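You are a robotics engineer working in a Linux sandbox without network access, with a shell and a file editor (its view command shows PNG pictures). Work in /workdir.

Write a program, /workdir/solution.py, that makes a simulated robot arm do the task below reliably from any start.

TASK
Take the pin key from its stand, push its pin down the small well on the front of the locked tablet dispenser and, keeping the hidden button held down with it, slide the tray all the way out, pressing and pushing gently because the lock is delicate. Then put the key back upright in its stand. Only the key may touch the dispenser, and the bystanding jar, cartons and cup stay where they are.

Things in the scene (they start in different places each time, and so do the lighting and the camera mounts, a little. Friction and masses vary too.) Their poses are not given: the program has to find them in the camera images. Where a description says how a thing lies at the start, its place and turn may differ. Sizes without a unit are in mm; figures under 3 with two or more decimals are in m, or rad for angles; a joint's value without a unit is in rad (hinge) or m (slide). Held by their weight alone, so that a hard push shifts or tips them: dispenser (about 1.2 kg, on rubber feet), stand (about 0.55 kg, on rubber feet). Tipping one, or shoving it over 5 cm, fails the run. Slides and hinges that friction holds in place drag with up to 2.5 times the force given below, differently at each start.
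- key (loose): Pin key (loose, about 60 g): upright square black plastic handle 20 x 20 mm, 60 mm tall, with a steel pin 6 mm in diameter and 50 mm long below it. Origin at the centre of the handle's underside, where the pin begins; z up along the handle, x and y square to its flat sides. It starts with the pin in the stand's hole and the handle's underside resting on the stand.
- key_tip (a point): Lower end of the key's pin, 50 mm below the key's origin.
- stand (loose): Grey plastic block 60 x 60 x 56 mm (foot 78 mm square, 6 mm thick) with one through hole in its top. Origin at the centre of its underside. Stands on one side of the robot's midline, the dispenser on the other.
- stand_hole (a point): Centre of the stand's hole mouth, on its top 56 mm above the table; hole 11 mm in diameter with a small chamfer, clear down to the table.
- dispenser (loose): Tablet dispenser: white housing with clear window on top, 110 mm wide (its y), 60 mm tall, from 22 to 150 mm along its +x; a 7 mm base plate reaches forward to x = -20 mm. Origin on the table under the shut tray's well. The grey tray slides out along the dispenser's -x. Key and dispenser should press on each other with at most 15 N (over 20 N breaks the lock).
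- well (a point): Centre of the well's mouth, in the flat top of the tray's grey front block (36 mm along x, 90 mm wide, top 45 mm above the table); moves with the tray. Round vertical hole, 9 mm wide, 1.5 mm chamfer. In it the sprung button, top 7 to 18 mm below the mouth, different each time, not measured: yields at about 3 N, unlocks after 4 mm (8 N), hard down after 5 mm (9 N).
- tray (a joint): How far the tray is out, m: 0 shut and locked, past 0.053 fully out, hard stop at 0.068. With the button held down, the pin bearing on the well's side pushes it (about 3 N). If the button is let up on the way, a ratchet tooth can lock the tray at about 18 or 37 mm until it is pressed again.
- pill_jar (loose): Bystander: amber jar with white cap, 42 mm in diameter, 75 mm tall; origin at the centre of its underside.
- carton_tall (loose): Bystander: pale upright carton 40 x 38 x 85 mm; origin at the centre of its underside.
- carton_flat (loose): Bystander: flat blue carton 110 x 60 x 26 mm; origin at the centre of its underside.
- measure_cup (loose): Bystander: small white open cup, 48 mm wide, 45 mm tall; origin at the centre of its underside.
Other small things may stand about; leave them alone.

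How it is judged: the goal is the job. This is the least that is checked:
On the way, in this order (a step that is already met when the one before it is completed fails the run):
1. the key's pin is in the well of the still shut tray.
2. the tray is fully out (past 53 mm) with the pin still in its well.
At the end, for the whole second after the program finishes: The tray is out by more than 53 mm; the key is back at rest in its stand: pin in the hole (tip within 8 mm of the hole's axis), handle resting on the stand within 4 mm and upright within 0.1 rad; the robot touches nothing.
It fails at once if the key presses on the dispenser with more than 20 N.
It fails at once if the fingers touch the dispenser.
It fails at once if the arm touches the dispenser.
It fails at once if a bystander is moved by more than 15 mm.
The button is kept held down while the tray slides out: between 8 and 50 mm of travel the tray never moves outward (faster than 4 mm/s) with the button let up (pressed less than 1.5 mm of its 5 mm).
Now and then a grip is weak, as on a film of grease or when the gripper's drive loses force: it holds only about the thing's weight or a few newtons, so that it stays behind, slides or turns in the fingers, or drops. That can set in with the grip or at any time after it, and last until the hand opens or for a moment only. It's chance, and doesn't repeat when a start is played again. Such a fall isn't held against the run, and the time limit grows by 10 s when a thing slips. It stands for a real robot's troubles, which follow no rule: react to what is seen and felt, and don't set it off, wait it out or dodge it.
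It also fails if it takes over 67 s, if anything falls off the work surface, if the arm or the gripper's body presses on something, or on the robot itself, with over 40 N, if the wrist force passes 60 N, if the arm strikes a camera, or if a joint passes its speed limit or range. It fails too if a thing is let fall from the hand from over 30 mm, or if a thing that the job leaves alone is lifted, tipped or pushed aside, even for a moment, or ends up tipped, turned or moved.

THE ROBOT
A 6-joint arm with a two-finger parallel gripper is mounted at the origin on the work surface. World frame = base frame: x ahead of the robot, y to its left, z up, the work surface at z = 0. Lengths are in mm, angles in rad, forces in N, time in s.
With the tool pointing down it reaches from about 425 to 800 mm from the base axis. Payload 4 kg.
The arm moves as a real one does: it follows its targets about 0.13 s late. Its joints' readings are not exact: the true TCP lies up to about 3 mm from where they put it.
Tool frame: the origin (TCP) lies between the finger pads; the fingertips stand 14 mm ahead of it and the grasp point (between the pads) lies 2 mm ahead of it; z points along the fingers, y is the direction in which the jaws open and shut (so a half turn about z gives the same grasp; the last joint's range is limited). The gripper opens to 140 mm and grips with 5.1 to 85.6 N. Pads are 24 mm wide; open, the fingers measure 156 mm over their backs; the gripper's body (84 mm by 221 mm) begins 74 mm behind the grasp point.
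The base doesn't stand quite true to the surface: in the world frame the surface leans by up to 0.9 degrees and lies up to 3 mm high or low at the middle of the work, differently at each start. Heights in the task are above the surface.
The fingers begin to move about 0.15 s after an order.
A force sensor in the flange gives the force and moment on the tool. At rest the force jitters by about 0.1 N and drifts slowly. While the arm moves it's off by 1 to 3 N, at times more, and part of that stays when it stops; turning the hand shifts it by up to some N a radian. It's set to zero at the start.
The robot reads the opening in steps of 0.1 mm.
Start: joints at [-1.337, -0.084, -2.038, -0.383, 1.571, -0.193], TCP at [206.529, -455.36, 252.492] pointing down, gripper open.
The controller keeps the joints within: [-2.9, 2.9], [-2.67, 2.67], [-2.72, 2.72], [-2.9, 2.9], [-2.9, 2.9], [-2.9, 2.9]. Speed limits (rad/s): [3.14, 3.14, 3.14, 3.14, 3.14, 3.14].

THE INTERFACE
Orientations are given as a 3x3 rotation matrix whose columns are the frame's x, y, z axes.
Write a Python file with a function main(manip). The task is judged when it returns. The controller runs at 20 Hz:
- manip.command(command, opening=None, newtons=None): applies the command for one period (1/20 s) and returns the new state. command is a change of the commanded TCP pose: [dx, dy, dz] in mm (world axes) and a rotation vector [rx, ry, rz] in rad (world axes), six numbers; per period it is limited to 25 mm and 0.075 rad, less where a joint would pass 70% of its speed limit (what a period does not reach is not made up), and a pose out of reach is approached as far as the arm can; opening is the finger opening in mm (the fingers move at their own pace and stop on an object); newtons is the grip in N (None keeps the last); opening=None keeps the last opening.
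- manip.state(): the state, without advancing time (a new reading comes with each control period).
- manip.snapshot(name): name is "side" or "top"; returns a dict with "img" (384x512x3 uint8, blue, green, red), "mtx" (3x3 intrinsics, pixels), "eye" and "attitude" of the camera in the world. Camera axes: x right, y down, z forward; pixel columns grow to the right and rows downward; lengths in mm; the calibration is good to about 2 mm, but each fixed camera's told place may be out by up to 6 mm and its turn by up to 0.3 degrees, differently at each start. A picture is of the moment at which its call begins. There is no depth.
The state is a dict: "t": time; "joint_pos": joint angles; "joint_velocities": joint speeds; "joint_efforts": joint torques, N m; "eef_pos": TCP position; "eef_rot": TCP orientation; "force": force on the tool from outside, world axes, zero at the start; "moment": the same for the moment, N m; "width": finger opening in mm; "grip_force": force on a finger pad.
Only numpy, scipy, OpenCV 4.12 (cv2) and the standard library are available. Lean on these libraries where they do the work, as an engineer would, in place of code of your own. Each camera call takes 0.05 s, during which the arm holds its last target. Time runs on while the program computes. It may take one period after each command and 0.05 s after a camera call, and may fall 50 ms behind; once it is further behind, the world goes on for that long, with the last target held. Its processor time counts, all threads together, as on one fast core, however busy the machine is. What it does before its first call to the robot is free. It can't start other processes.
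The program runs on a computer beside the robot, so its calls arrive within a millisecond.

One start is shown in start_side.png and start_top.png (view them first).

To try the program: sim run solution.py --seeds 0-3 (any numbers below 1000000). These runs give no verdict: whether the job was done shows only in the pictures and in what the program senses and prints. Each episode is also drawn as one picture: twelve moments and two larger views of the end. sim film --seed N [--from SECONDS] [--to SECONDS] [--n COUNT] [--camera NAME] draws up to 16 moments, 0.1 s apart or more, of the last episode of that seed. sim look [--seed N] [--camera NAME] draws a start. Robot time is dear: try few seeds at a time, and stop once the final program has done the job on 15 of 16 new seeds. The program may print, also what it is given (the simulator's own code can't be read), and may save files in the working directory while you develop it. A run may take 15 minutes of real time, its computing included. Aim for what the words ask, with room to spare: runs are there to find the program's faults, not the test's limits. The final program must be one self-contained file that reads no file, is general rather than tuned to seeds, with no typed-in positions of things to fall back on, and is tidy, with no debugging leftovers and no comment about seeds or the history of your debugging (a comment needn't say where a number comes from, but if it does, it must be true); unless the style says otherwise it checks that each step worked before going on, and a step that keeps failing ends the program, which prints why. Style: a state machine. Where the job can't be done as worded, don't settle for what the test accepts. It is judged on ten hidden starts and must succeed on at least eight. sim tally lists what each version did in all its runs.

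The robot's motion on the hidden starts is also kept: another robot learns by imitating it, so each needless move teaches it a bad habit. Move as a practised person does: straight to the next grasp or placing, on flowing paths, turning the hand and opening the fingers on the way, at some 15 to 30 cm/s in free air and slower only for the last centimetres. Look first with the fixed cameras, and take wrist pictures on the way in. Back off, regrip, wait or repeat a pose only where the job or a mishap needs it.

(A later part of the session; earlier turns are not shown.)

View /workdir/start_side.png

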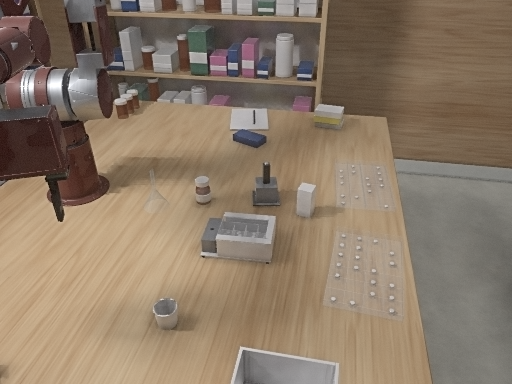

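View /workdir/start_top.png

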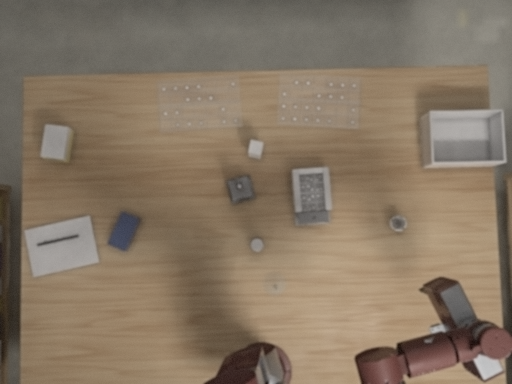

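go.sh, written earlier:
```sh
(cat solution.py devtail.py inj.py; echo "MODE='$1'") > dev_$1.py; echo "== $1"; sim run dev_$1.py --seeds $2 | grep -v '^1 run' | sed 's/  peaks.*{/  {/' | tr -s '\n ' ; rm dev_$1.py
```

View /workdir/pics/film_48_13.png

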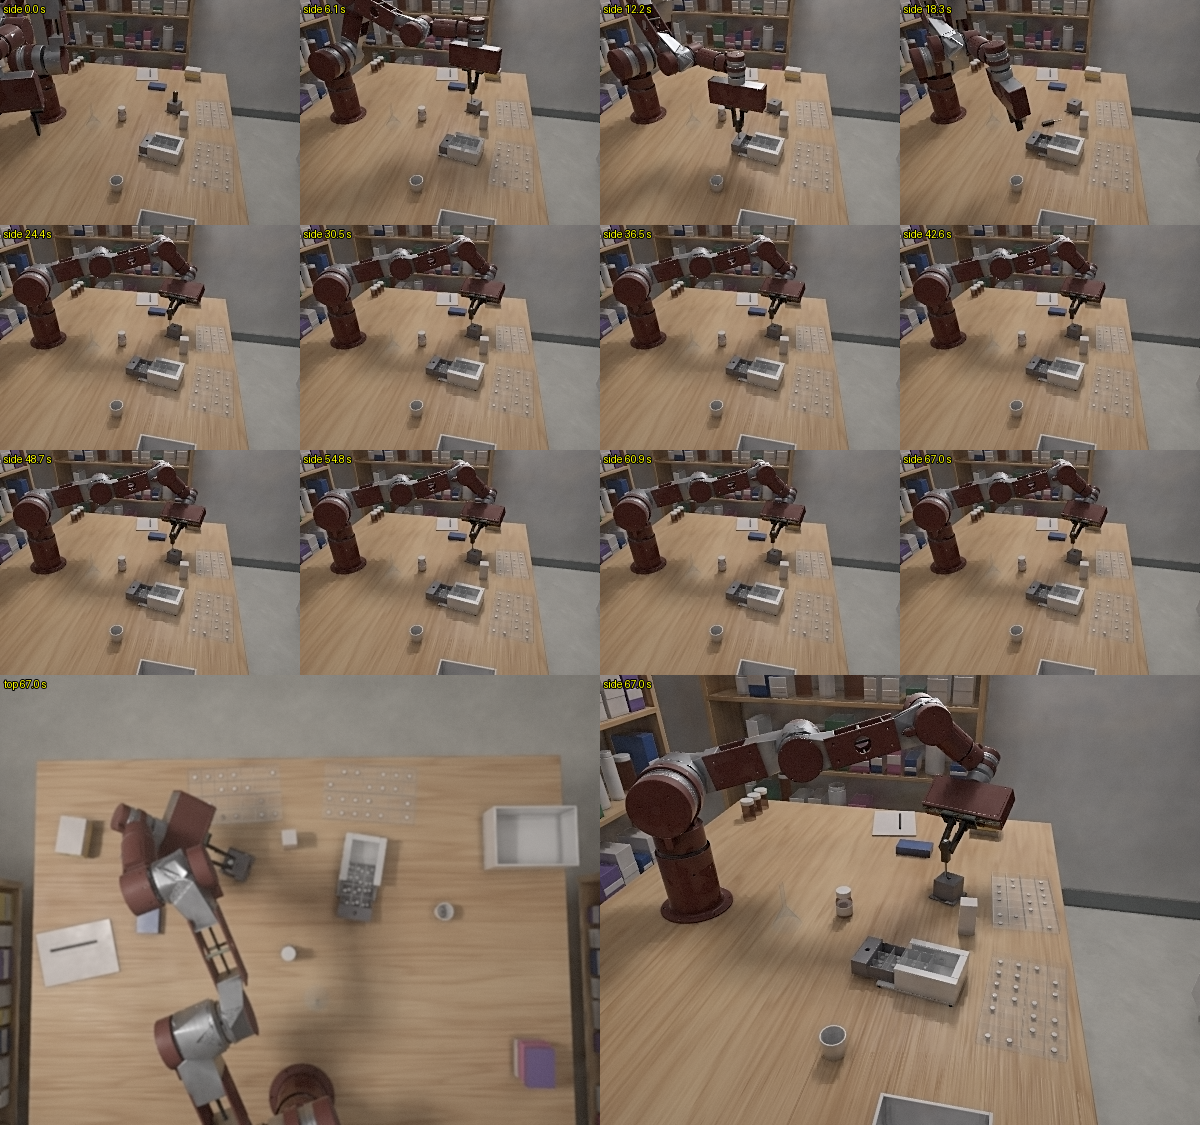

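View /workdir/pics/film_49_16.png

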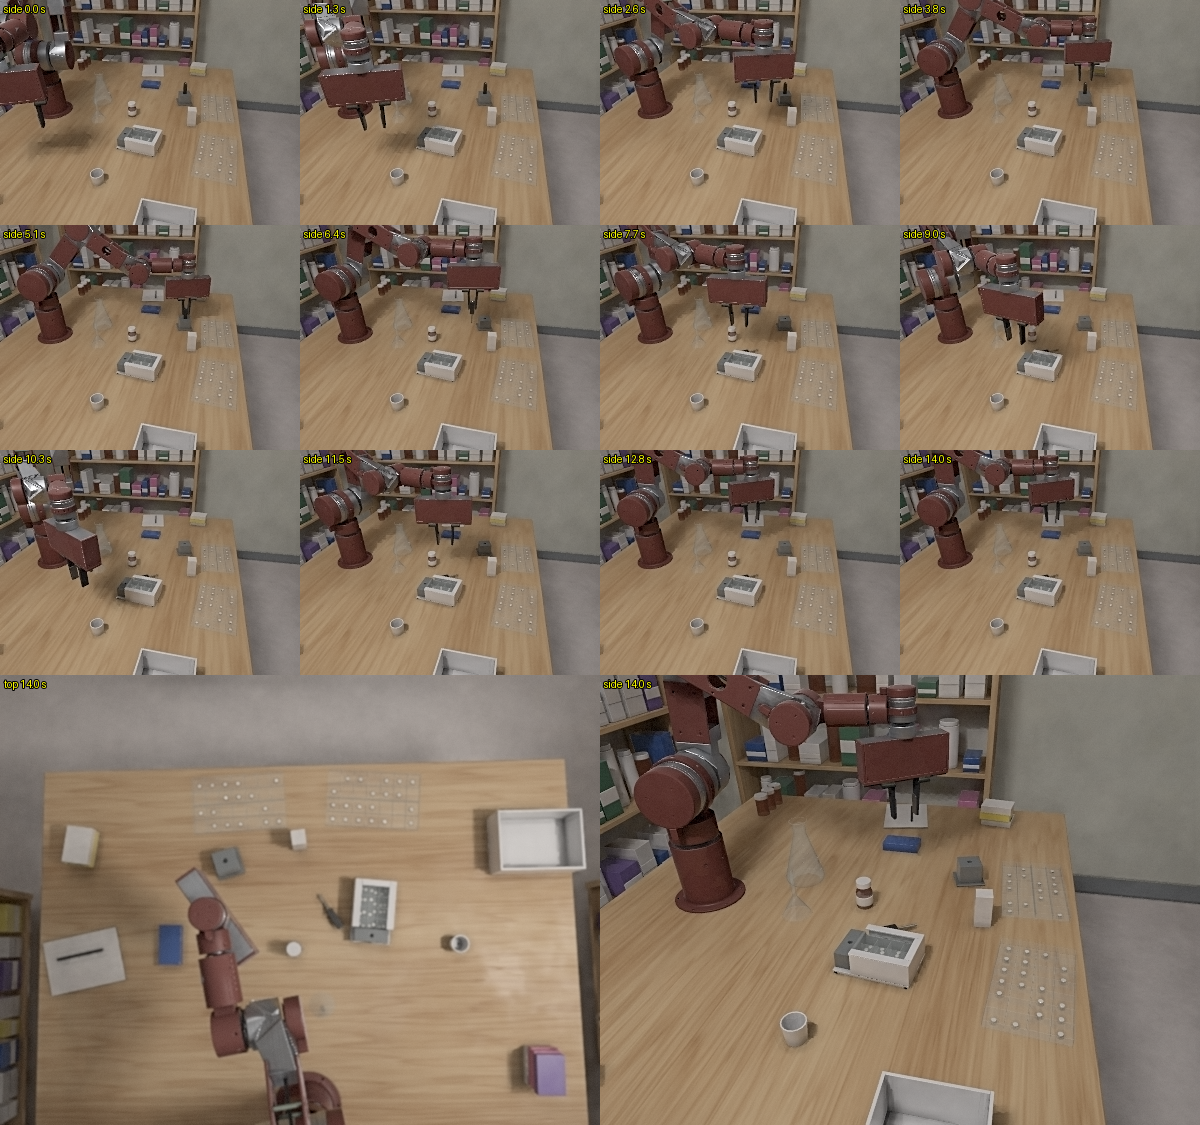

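```bash
cd /workdir; cat -n solution.py | sed -n 1,520p
```

```bash
cd /workdir; cat -n solution.py | sed -n '521,$p'
```

```bash
cd /workdir; cat ed.py devtail.py inj.py go.sh pl.py; ls; sim tally
```

```text
     1	"""Unlock the tablet dispenser with the pin key, slide its tray out and put the key back.
     2	
     3	Perception keeps one estimate of the whole scene, fitted to the edges in the two fixed
     4	cameras. Free moves are overlapping smooth strokes; moves in contact are led by force.
     5	The job itself is the state machine `Job`. Units: mm, rad, N, s.
     6	"""
     7	from collections import Counter, deque
     8	
     9	import cv2
    10	import numpy as np
    11	from scipy.spatial.transform import Rotation
    12	
    13	cv2.setNumThreads(1)
    14	
    15	
    16	class TaskError(Exception):
    17	    """A step failed for good; the message says why."""
    18	
    19	
    20	# ---------------------------------------------------------------- geometry
    21	
    22	UP = np.array([0.0, 0.0, 1.0])
    23	FLIP = np.diag([1.0, -1.0, -1.0])
    24	JAWS_ALONG_X = np.array([[0.0, -1.0, 0.0], [-1.0, 0.0, 0.0], [0.0, 0.0, -1.0]])
    25	
    26	PIN_LENGTH = 50.0
    27	HANDLE_HEIGHT = 60.0
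    28	HANDLE_WIDTH = 20.0
    29	STAND_HEIGHT = 56.0
    30	WELL_HEIGHT = 45.0
    31	FINGERTIP = 14.0          # ahead of the TCP
    32	FLANGE = 200.0            # behind the TCP
    33	WRIST_CAP_BACK = 290.7    # behind the TCP
    34	WRIST_CAP_RADIUS = 31.5
    35	
    36	
    37	def rotation(vector):
    38	    return cv2.Rodrigues(np.asarray(vector, float))[0]
    39	
    40	
    41	def rotation_vector(matrix):
    42	    return Rotation.from_matrix(matrix).as_rotvec()
    43	
    44	
    45	def place(pose, points):
    46	    """World coordinates of points given in the frame of an (attitude, origin) pose."""
    47	    return np.asarray(points, float) @ pose[0].T + pose[1]
    48	
    49	
    50	def local(pose, points):
    51	    """The inverse of place()."""
    52	    return (points - pose[1]) @ pose[0]
    53	
    54	
    55	def box_edges(low, high):
    56	    """The twelve edges of an axis-aligned box."""
    57	    edges = []
    58	    for axis in range(3):
    59	        for a in (low, high):
    60	            for b in (low, high):
    61	                start = np.array(low, float)
    62	                start[(axis + 1) % 3] = a[(axis + 1) % 3]
    63	                start[(axis + 2) % 3] = b[(axis + 2) % 3]
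    64	                end = start.copy()
    65	                end[axis] = high[axis]
    66	                edges.append((start, end))
    67	    return edges
    68	
    69	
    70	def path_edges(*corners):
    71	    return list(zip(corners[:-1], corners[1:]))
    72	
    73	
    74	class Shape:
    75	    """Sample points along a body's edges, and the boxes that can hide them."""
    76	
    77	    def __init__(self, boxes, edges, spacing=3.0, margin=3.0):
    78	        self.boxes = np.array(boxes, float).reshape(-1, 2, 3)
    79	        points, tangents, labels = [], [], []
    80	        for label, (start, end) in enumerate(np.array(edges, float)):
    81	            length = np.linalg.norm(end - start)
    82	            if length < 2 * margin + spacing:
    83	                steps = [length / 2]
    84	            else:
    85	                steps = np.linspace(margin, length - margin, int(length / spacing))
    86	            for step in steps:
    87	                tangents.append((end - start) / length)
    88	                points.append(start + step * tangents[-1])
    89	                labels.append(label)
    90	        self.points, self.tangents, self.labels = map(np.array, (points, tangents, labels))
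    91	
    92	    def hides(self, pose, points, eye):
    93	        """Which world points this body, at `pose`, hides from the eye."""
    94	        start = local(pose, points)
    95	        ray = local(pose, eye) - start + 1e-9
    96	        hidden = np.zeros(len(points), bool)
    97	        for low, high in self.boxes:
    98	            a, b = (low + 0.2 - start) / ray, (high - 0.2 - start) / ray
    99	            hidden |= np.maximum(np.minimum(a, b).max(1), 0) < np.maximum(a, b).min(1)
   100	        return hidden
   101	
   102	
   103	def housing_shape():
   104	    rim = path_edges((22, 55, 60), (150, 55, 60), (150, -55, 60), (22, -55, 60))
   105	    window = path_edges((26, -37, 60), (134, -37, 60), (134, 37, 60), (26, 37, 60))
   106	    corners = [((x, y, 9), (x, y, 60)) for x in (22, 150) for y in (-55, 55)]
   107	    return Shape([((22, -55, 2), (150, 55, 60))], rim + window + corners)
   108	
   109	
   110	def tray_shape():
   111	    top = path_edges((18, 45, 45), (-18, 45, 45), (-18, -45, 45), (18, -45, 45))
   112	    corners = [((-18, y, 9), (-18, y, 45)) for y in (-45, 45)]
   113	    return Shape([((-18, -45, 9), (18, 45, 45))], top + corners)
   114	
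   115	
   116	def stand_shape():
   117	    block = ((-30, -30, 6), (30, 30, STAND_HEIGHT))
   118	    foot = ((-39, -39, 0), (39, 39, 6))
   119	    return Shape([block, foot], [e for e in box_edges(*block) if e[1][2] > 6] + box_edges(*foot))
   120	
   121	
   122	def handle_shape(with_top):
   123	    handle = ((-9.8, -9.8, 0), (9.8, 9.8, HANDLE_HEIGHT))
   124	    edges = [e for e in box_edges(*handle) if with_top or e[0][2] == 0]
   125	    return Shape([handle], edges, spacing=2.0, margin=2.0)
   126	
   127	
   128	def hand_shape():
   129	    body = ((-25.8, -109.8, -187.5), (25.4, 108.6, -89.5))
   130	    wrist = ((-33, -33, -294), (33, 33, -188))
   131	    return Shape([body, wrist], box_edges(*body), spacing=4.0, margin=6.0)
   132	
   133	
   134	def wrist_cap_shape():
   135	    angles = np.linspace(0, 2 * np.pi, 49)
   136	    rim = [(WRIST_CAP_RADIUS * np.cos(a), WRIST_CAP_RADIUS * np.sin(a), -WRIST_CAP_BACK) for a in angles]
   137	    return Shape([], path_edges(*rim))
   138	
   139	
   140	HOUSING, TRAY, STAND = housing_shape(), tray_shape(), stand_shape()
   141	HANDLE, WHOLE_HANDLE = handle_shape(with_top=False), handle_shape(with_top=True)
   142	PIN = Shape([], [((0, 0, -PIN_LENGTH), (0, 0, -8))], spacing=2.0)
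   143	HAND, WRIST_CAP = hand_shape(), wrist_cap_shape()
   144	SHUT_FINGERS = Shape([((-14, -20, -88), (14, 20, FINGERTIP + 3))], [])
   145	
   146	
   147	# ---------------------------------------------------------------- perception
   148	
   149	GAMMA = 2.2
   150	
   151	
   152	def prepare(shot, name, state):
   153	    """A snapshot in linear light, with its camera's name and the robot's state at that moment."""
   154	    light = cv2.LUT(shot["img"], (np.arange(256, dtype=np.float32) / 255) ** GAMMA)
   155	    return dict(shot, img=cv2.GaussianBlur(light, (0, 0), 0.6), name=name, state=state)
   156	
   157	
   158	def sample(image, pixels):
   159	    pixels = pixels.astype(np.float32)
   160	    return cv2.remap(image, pixels[..., 0], pixels[..., 1], cv2.INTER_LINEAR,
   161	                     borderMode=cv2.BORDER_REPLICATE)
   162	
   163	
   164	class Scene:
   165	    """One Gaussian estimate of the things, the table's lean and the camera and arm errors.
   166	
   167	    Every picture refines it. Seeing the hand ties the cameras to the arm's own coordinates.
   168	    """
   169	
   170	    WORK_MIDDLE = np.array([600.0, 0.0])
   171	    SPREADS = {
   172	        "top": [3, 3, 3, 0.003, 0.003, 0.003],        # camera's shift and turn
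   173	        "side": [3, 3, 3, 0.003, 0.003, 0.003],
   174	        "table": [2, 0.007, 0.007],                   # height and slopes
   175	        "arm": [1, 1, 1, 0.0015, 0.0015, 0.002],      # true hand against its reading
   176	        "dispenser": [15, 15, 0.15],                  # x, y, yaw
   177	        "travel": [0.1],                              # how far the tray is out
   178	        "stand": [15, 15, 0.15],
   179	        "seat": [0.6, 0.6, 0.05],                     # key against its stand: x, y, yaw
   180	        "stray": [4, 4, 1, 0.05, 0.05, 0.05],         # key out of its stand: tip, small turn
   181	        "grip": [2, 3, 0.1],                          # key in the hand: across, along, pitch
   182	    }
   183	
   184	    def __init__(self):
   185	        ends = np.cumsum([len(s) for s in self.SPREADS.values()])
   186	        self.index = {name: np.arange(end - len(spread), end)
   187	                      for (name, spread), end in zip(self.SPREADS.items(), ends)}
   188	        self.x = np.zeros(ends[-1])
   189	        self.cov = np.diag(np.concatenate(list(self.SPREADS.values())) ** 2)
   190	        self.stray_attitude = np.eye(3)
   191	
   192	    def __getitem__(self, name):
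   193	        return self.x[self.index[name]]
   194	
   195	    # Poses, each an (attitude, origin) pair. Those of the hand need the robot's state.
   196	
   197	    def on_table(self, x, y, yaw):
   198	        height, slope_x, slope_y = self["table"]
   199	        z = height + np.dot((slope_x, slope_y), (x, y) - self.WORK_MIDDLE)
   200	        return rotation((slope_y, -slope_x, 0)) @ rotation(yaw * UP), np.array([x, y, z])
   201	
   202	    def dispenser(self, _=None):
   203	        return self.on_table(*self["dispenser"])
   204	
   205	    def tray(self, _=None):
   206	        pose = self.dispenser()
   207	        return pose[0], place(pose, (-self["travel"][0], 0, 0))
   208	
   209	    def well(self, _=None):
   210	        pose = self.tray()
   211	        return pose[0], place(pose, WELL_HEIGHT * UP)
   212	
   213	    def stand(self, _=None):
   214	        return self.on_table(*self["stand"])
   215	
   216	    def stand_hole(self, _=None):
   217	        pose = self.stand()
   218	        return pose[0], place(pose, STAND_HEIGHT * UP)
   219	
   220	    def seated_key(self, _=None):
   221	        pose = self.stand_hole()
   222	        x, y, yaw = self["seat"]
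   223	        return pose[0] @ rotation(yaw * UP), place(pose, (x, y, 0))
   224	
   225	    def stray_key(self, _=None):
   226	        attitude = self.stray_attitude @ rotation(self["stray"][3:])
   227	        return attitude, self["stray"][:3] + PIN_LENGTH * attitude[:, 2]
   228	
   229	    def hand(self, state):
   230	        error = self["arm"]
   231	        return rotation(error[3:]) @ state["eef_rot"], state["eef_pos"] + error[:3]
   232	
   233	    def held_key(self, state):
   234	        attitude, origin = self.hand(state)
   235	        across, along, pitch = self["grip"]
   236	        turned = attitude @ rotation((0, pitch, 0))
   237	        return turned @ FLIP, origin + turned @ (across, 0, along)
   238	
   239	    def tip(self, state):
   240	        return place(self.held_key(state), -PIN_LENGTH * UP)
   241	
   242	    def eye(self, shot):
   243	        return shot["eye"] + self[shot["name"]][:3]
   244	
   245	    def project(self, shot, points):
   246	        attitude = rotation(self[shot["name"]][3:]) @ shot["attitude"]
   247	        rays = (points - self.eye(shot)) @ attitude
   248	        return rays[..., :2] / rays[..., 2:] * np.diag(shot["mtx"])[:2] + shot["mtx"][:2, 2]
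   249	
   250	    # Changes to the estimate.
   251	
   252	    def reset(self, name, value, spread=None):
   253	        i = self.index[name]
   254	        self.x[i] = value
   255	        self.cov[i, :] = self.cov[:, i] = 0
   256	        self.cov[i, i] = np.square(self.SPREADS[name] if spread is None else spread)
   257	
   258	    def loosen(self, name, spread):
   259	        i = self.index[name]
   260	        self.cov[i, i] += np.square(spread)
   261	
   262	    def linearise(self, function):
   263	        """The value of function() and its Jacobian with respect to the estimate."""
   264	        value = function()
   265	        jacobian = np.zeros((len(value), len(self.x)))
   266	        for i in range(len(self.x)):
   267	            self.x[i] += 1e-5
   268	            jacobian[:, i] = (function() - value) / 1e-5
   269	            self.x[i] -= 1e-5
   270	        return value, jacobian
   271	
   272	    def derive(self, name, function, spread):
   273	        """Make one part of the estimate a function of the others."""
   274	        change = np.eye(len(self.x))
   275	        self.x[self.index[name]], change[self.index[name]] = self.linearise(function)
   276	        self.cov = change @ self.cov @ change.T
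   277	        self.loosen(name, spread)
   278	
   279	    def constrain(self, function, spread):
   280	        """Take in the knowledge that function() is zero, give or take `spread`."""
   281	        value, jacobian = self.linearise(function)
   282	        gain = self.cov @ jacobian.T @ np.linalg.inv(
   283	            jacobian @ self.cov @ jacobian.T + spread ** 2 * np.eye(len(value)))
   284	        self.x -= gain @ value
   285	        self.cov -= gain @ jacobian @ self.cov
   286	
   287	    def fit(self, features, rounds=3):
   288	        """Refine the estimate; returns for each feature how well the picture agrees (0 to 1)."""
   289	        prior, information = self.x.copy(), np.linalg.inv(self.cov)
   290	        for i in range(rounds):
   291	            matrix, vector = information.copy(), information @ (prior - self.x)
   292	            for feature in features:
   293	                jacobian, offset, weight = feature.measure(self, first=i == 0)
   294	                matrix += jacobian.T * weight @ jacobian
   295	                vector += jacobian.T * weight @ offset
   296	            self.x += np.linalg.solve(matrix, vector)
   297	        self.cov = np.linalg.inv(matrix)
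   298	        return [feature.agreement for feature in features]
   299	
   300	
   301	class Outline:
   302	    """One shape in one picture: measures how far its edges lie from the estimate."""
   303	
   304	    STEP = 0.5            # px between samples across an edge
   305	    NEAR = 2.0            # px searched once the shape is roughly in place
   306	    MIN_CONTRAST = 5.0    # roughly grey levels per px
   307	    POINT_NOISE = 0.35    # px
   308	    EDGE_NOISE = 0.15     # px, shared by the points of one edge
   309	    RESOLVED = {"top": 3.0, "side": 2.2}    # px that two edges must lie apart
   310	
   311	    def __init__(self, shot, shape, pose, search=4.0, covers=(), keep=None, start=(0.0, 0.0)):
   312	        self.shot, self.shape, self.pose = shot, shape, pose
   313	        self.search, self.covers, self.keep, self.start = search, covers, keep, start
   314	        self.agreement = 0.0
   315	
   316	    def pixels(self, scene, points):
   317	        return scene.project(self.shot, place(self.pose(self.shot["state"]), points))
   318	
   319	    def choose_points(self, scene):
   320	        """Keep the edge points in view, and mark those not crowded by a parallel edge."""
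   321	        shape, state = self.shape, self.shot["state"]
   322	        world = place(self.pose(state), shape.points)
   323	        along = self.pixels(scene, shape.points + shape.tangents) - self.pixels(scene, shape.points)
   324	        scale = np.linalg.norm(along, axis=1)
   325	        seen = scale > 0.08
   326	        if self.keep is not None:
   327	            seen &= self.keep(world)
   328	        for cover, pose in [(shape, self.pose), *self.covers]:
   329	            seen &= ~cover.hides(pose(state), world, scene.eye(self.shot))
   330	        self.points, self.labels = shape.points[seen], shape.labels[seen]
   331	        along = along[seen] / scale[seen, None]
   332	        self.normals = along[:, ::-1] * (1, -1)
   333	        pixels = self.pixels(scene, self.points)
   334	        gap = abs(self.normals @ pixels.T - np.sum(self.normals * pixels, 1)[:, None])
   335	        abreast = abs(along @ pixels.T - np.sum(along * pixels, 1)[:, None]) < 1
   336	        self.clear = ~np.any(abreast & (gap > 0.4) & (gap < self.RESOLVED[self.shot["name"]]), axis=1)
   337	
   338	    def response(self, colours):
   339	        """Colour gradient along profiles that have four spare samples at each end."""
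   340	        return (colours[:, 5:-3] - colours[:, 3:-5]) / (2 * self.STEP)
   341	
   342	    def contrast(self, pixels, reach):
   343	        """Strength of the response across each point, at offsets out to +-reach px."""
   344	        count = int(np.ceil(reach / self.STEP)) + 4
   345	        offsets = self.STEP * np.arange(-count, count + 1)
   346	        colours = sample(self.shot["img"], pixels[:, None] + offsets[:, None] * self.normals[:, None])
   347	        change = self.response(colours)
   348	        tint = change[..., 0] - change[..., 2]
   349	        light = colours.mean(axis=(1, 2))[:, None] + 0.01
   350	        return offsets[4:-4], 128 * np.sqrt((np.mean(change ** 2, 2) + tint ** 2) / light)
   351	
   352	    def best_shift(self, pixels):
   353	        """The shift of the whole outline that lays it on the most contrast."""
   354	        offsets, contrast = self.contrast(pixels, 1.5 * self.search)
   355	        steps = np.arange(-self.search, self.search + 0.1, self.STEP)
   356	        shifts = np.dstack(np.meshgrid(steps, steps)).reshape(-1, 2)
   357	        columns = np.rint((shifts @ self.normals.T - offsets[0]) / self.STEP).astype(int)
   358	        score = np.sqrt(contrast)[np.arange(len(pixels)), columns].sum(1)
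   359	        return shifts[np.argmax(score)]
   360	
   361	    def measure(self, scene, first):
   362	        """Jacobian, offset (px) and weight of every edge point."""
   363	        if first:
   364	            self.choose_points(scene)
   365	        if self.clear.sum() < 6:
   366	            return np.zeros((0, len(scene.x))), np.zeros(0), np.zeros(0)
   367	        if first:
   368	            _, self.jacobian = scene.linearise(
   369	                lambda: np.sum(self.pixels(scene, self.points) * self.normals, 1))
   370	        pixels = self.pixels(scene, self.points)
   371	        shift = self.start + self.best_shift(pixels + self.start) if first else np.zeros(2)
   372	        offsets, contrast = self.contrast(pixels + shift, self.NEAR)
   373	        inner = contrast[:, 1:-1]
   374	        peaks = inner * (inner >= contrast[:, :-2]) * (inner > contrast[:, 2:])
   375	        column = np.argmax(peaks * np.exp(-(offsets[1:-1] / self.NEAR) ** 2), axis=1)
   376	        rows = np.arange(len(pixels))
   377	        before, peak, after = (contrast[rows, column + i] for i in range(3))
   378	        found = self.clear & (peaks[rows, column] > self.MIN_CONTRAST)
   379	        fraction = 0.5 * (after - before) / np.maximum(2 * peak - before - after, 1e-6)
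   380	        offset = np.where(found, offsets[column + 1] + self.STEP * fraction, 0)
   381	        self.agreement = np.sum(found & (abs(offset) < 0.8)) / self.clear.sum()
   382	        weight = found * np.minimum(peak / 15, 1) / (1 + (offset / (1.5 if first else 0.5)) ** 2)
   383	        per_edge = np.bincount(self.labels, weight)[self.labels]
   384	        weight /= self.POINT_NOISE ** 2 + per_edge * self.EDGE_NOISE ** 2
   385	        return self.jacobian, offset + self.normals @ shift, weight
   386	
   387	
   388	class Line(Outline):
   389	    """A thin rod, found as a ridge rather than as two edges."""
   390	
   391	    EDGE_NOISE = 0.3
   392	
   393	    def response(self, colours):
   394	        left, right = colours[:, 4:-4] - colours[:, :-8], colours[:, 4:-4] - colours[:, 8:]
   395	        return np.where(left * right > 0, np.minimum(abs(left), abs(right)), 0) / 2
   396	
   397	
   398	class Spot:
   399	    """A small bright (sign +1) or dark (sign -1) spot at a point of a body."""
   400	
   401	    NOISE = 0.3           # px
   402	    ZOOM = 8
   403	    BORDER = 5            # px
   404	
   405	    def __init__(self, shot, pose, point, sign, search=2):
   406	        self.shot, self.pose, self.point, self.sign, self.search = shot, pose, point, sign, search
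   407	        self.agreement = 0.0
   408	
   409	    def pixel(self, scene):
   410	        return scene.project(self.shot, place(self.pose(self.shot["state"]), self.point))
   411	
   412	    def measure(self, scene, first):
   413	        if first:
   414	            pixel, self.jacobian = scene.linearise(lambda: self.pixel(scene))
   415	            count, border = (self.search + self.BORDER) * self.ZOOM, self.BORDER * self.ZOOM
   416	            steps = np.arange(-count, count + 1) / self.ZOOM
   417	            patch = sample(self.shot["img"], pixel + np.dstack(np.meshgrid(steps, steps))).mean(2)
   418	            centre, surround = (cv2.GaussianBlur(patch, (0, 0), self.ZOOM * s) for s in (0.8, 1.3))
   419	            response = self.sign * (centre - surround) / surround.mean()
   420	            _, strength, _, peak = cv2.minMaxLoc(response[border:-border, border:-border])
   421	            offset = np.array(peak) / self.ZOOM - self.search
   422	            self.seen = pixel + offset
   423	            self.agreement = float(strength > 0.05 and abs(offset).max() < self.search)
   424	        offset = self.seen - self.pixel(scene)
   425	        weight = self.agreement / self.NOISE ** 2 / (1 + offset @ offset / (4 if first else 0.5))
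   426	        return self.jacobian, offset, np.full(2, weight)
   427	
   428	
   429	def greyness(colours, table_colours):
   430	    """How grey (0 for wood and for blue, 1 for grey or white) and how bright, against the table."""
   431	    wood = np.median(table_colours.reshape(-1, 3), axis=0)
   432	    ratio = np.log((colours + 1e-3) / (wood + 1e-3)).astype(np.float32) / GAMMA
   433	    blueness = ratio[..., 0] - ratio[..., 2]
   434	    return np.clip(blueness / 0.3, 0, 1) - np.clip((blueness - 0.52) / 0.1, 0, 1), ratio[..., 1]
   435	
   436	
   437	class TableMap:
   438	    """The top picture as a map of greyness and brightness against the bare table."""
   439	
   440	    CELL = 3.0
   441	    CORNER = np.array([300.0, -600.0])
   442	    CELLS = (200, 400)
   443	
   444	    def __init__(self, scene, shot, height):
   445	        cells = np.moveaxis(np.indices(self.CELLS), 0, -1)
   446	        points = np.dstack([self.CORNER + self.CELL * cells, np.full(self.CELLS, height)])
   447	        colours = sample(shot["img"], scene.project(shot, points))
   448	        self.greyness, self.brightness = greyness(colours, colours[::3, ::3])
   449	
   450	    def find(self, name, patches, radius, yaws):
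   451	        """Best (x, y, yaw) for a pattern of (x0, x1, half width, brightness) patches."""
   452	        reach = int(radius / self.CELL)
   453	        u, v = self.CELL * (np.indices((2 * reach + 1,) * 2) - reach)
   454	        middle = (min(p[0] for p in patches) + max(p[1] for p in patches)) / 2
   455	        best, best_score = None, 0.45
   456	        for yaw in yaws:
   457	            c, s = np.cos(yaw), np.sin(yaw)
   458	            x, y = c * u + s * v + middle, c * v - s * u
   459	            grey, bright = np.zeros((2,) + u.shape, np.float32)
   460	            for x0, x1, half_width, brightness in patches:
   461	                inside = (x >= x0) & (x <= x1) & (abs(y) <= half_width)
   462	                grey[inside], bright[inside] = 1, brightness
   463	            misfit = cv2.matchTemplate(self.greyness, grey, cv2.TM_SQDIFF) / grey.sum()
   464	            likeness = cv2.matchTemplate(self.brightness, bright, cv2.TM_CCOEFF_NORMED)
   465	            _, score, _, (column, row) = cv2.minMaxLoc((1 - misfit + likeness) / 2)
   466	            if score > best_score:
   467	                centre = self.CORNER + self.CELL * (np.array([row, column]) + reach)
   468	                best, best_score = (*(centre - middle * np.array([c, s])), yaw), score
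   469	        if best is None:
   470	            raise TaskError(f"the {name} is not in the top picture")
   471	        return best
   472	
   473	
   474	def silhouette(scene, shot, shapes, pose):
   475	    """An image that is 1 where the shapes' boxes would show, and 0 elsewhere."""
   476	    mask = np.zeros(shot["img"].shape[:2], np.float32)
   477	    for box in np.concatenate([shape.boxes for shape in shapes]):
   478	        corners = scene.project(shot, place(pose, np.reshape(box_edges(*box), (-1, 3))))
   479	        cv2.fillConvexPoly(mask, cv2.convexHull(np.rint(16 * corners).astype(np.int32)), 1.0, shift=4)
   480	    return mask
   481	
   482	
   483	def grey_shift(scene, shot, shapes, pose, reach=10):
   484	    """The shift in px that best lays a grey or white body on what is grey in the picture."""
   485	    mask = silhouette(scene, shot, shapes, pose)
   486	    x, y, width, height = cv2.boundingRect(cv2.dilate(mask, np.ones((9, 9))).astype(np.uint8))
   487	    pattern = 1.5 * mask - 0.5 * cv2.dilate(mask, np.ones((7, 7)))
   488	    table = scene.project(shot, np.mgrid[400:800:20, -400:400:20, 0:1].reshape(3, -1, 1).T)
   489	    grey = np.minimum(2 * greyness(shot["img"], sample(shot["img"], table))[0], 1)
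   490	    window = cv2.getRectSubPix(grey, (width + 2 * reach, height + 2 * reach),
   491	                               (x + (width - 1) / 2, y + (height - 1) / 2))
   492	    score = cv2.matchTemplate(window, pattern[y:y + height, x:x + width], cv2.TM_CCORR)
   493	    return np.array(cv2.minMaxLoc(score)[3], float) - reach + (0.5, 1.2)    # less the match's measured bias
   494	
   495	
   496	def find_things(scene, top, side):
   497	    """Find the dispenser, the stand and the key in the first two pictures."""
   498	    table = TableMap(scene, top, 50.0)
   499	    pattern = [(22, 150, 55, 0.25), (22, 134, 37, -0.2), (-18, 22, 47, -0.4)]
   500	    scene.reset("dispenser", table.find("dispenser", pattern, 105, np.arange(-1.5, 1.51, 0.1)))
   501	    scene.reset("stand", table.find("stand", [(-36, 36, 36, -0.6)], 54, np.arange(-0.75, 0.76, 0.1)))
   502	    covers = [(HOUSING, scene.dispenser), (TRAY, scene.tray), (HANDLE, scene.seated_key)]
   503	    agreement = scene.fit([Outline(top, HOUSING, scene.dispenser),
   504	                           Spot(top, scene.seated_key, HANDLE_HEIGHT * UP, 1, 5)])
   505	    for shape, pose, solids in ((HOUSING, scene.dispenser, [HOUSING, TRAY]), (STAND, scene.stand, [STAND])):
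   506	        outline = Outline(side, shape, pose, 1.5, covers, start=grey_shift(scene, side, solids, pose()))
   507	        agreement += scene.fit([outline], rounds=4)
   508	    if min(agreement) < 0.4:
   509	        raise TaskError("the cameras disagree about the dispenser or the stand")
   510	    scene.fit([Outline(side, TRAY, scene.tray, 1, covers),
   511	               Spot(side, scene.well, np.zeros(3), -1), Spot(top, scene.well, np.zeros(3), -1)])
   512	
   513	
   514	def register_hand(scene, shot):
   515	    """Fit the hand's body (side camera) or the rim of the wrist's cap (top camera)."""
   516	    if shot["name"] == "side":
   517	        outline = Outline(shot, HAND, scene.hand, 5)
   518	    else:
   519	        cap = place(scene.hand(shot["state"]), (0, 0, -WRIST_CAP_BACK))[:2]
   520	        aside = cap - scene.eye(shot)[:2]
```

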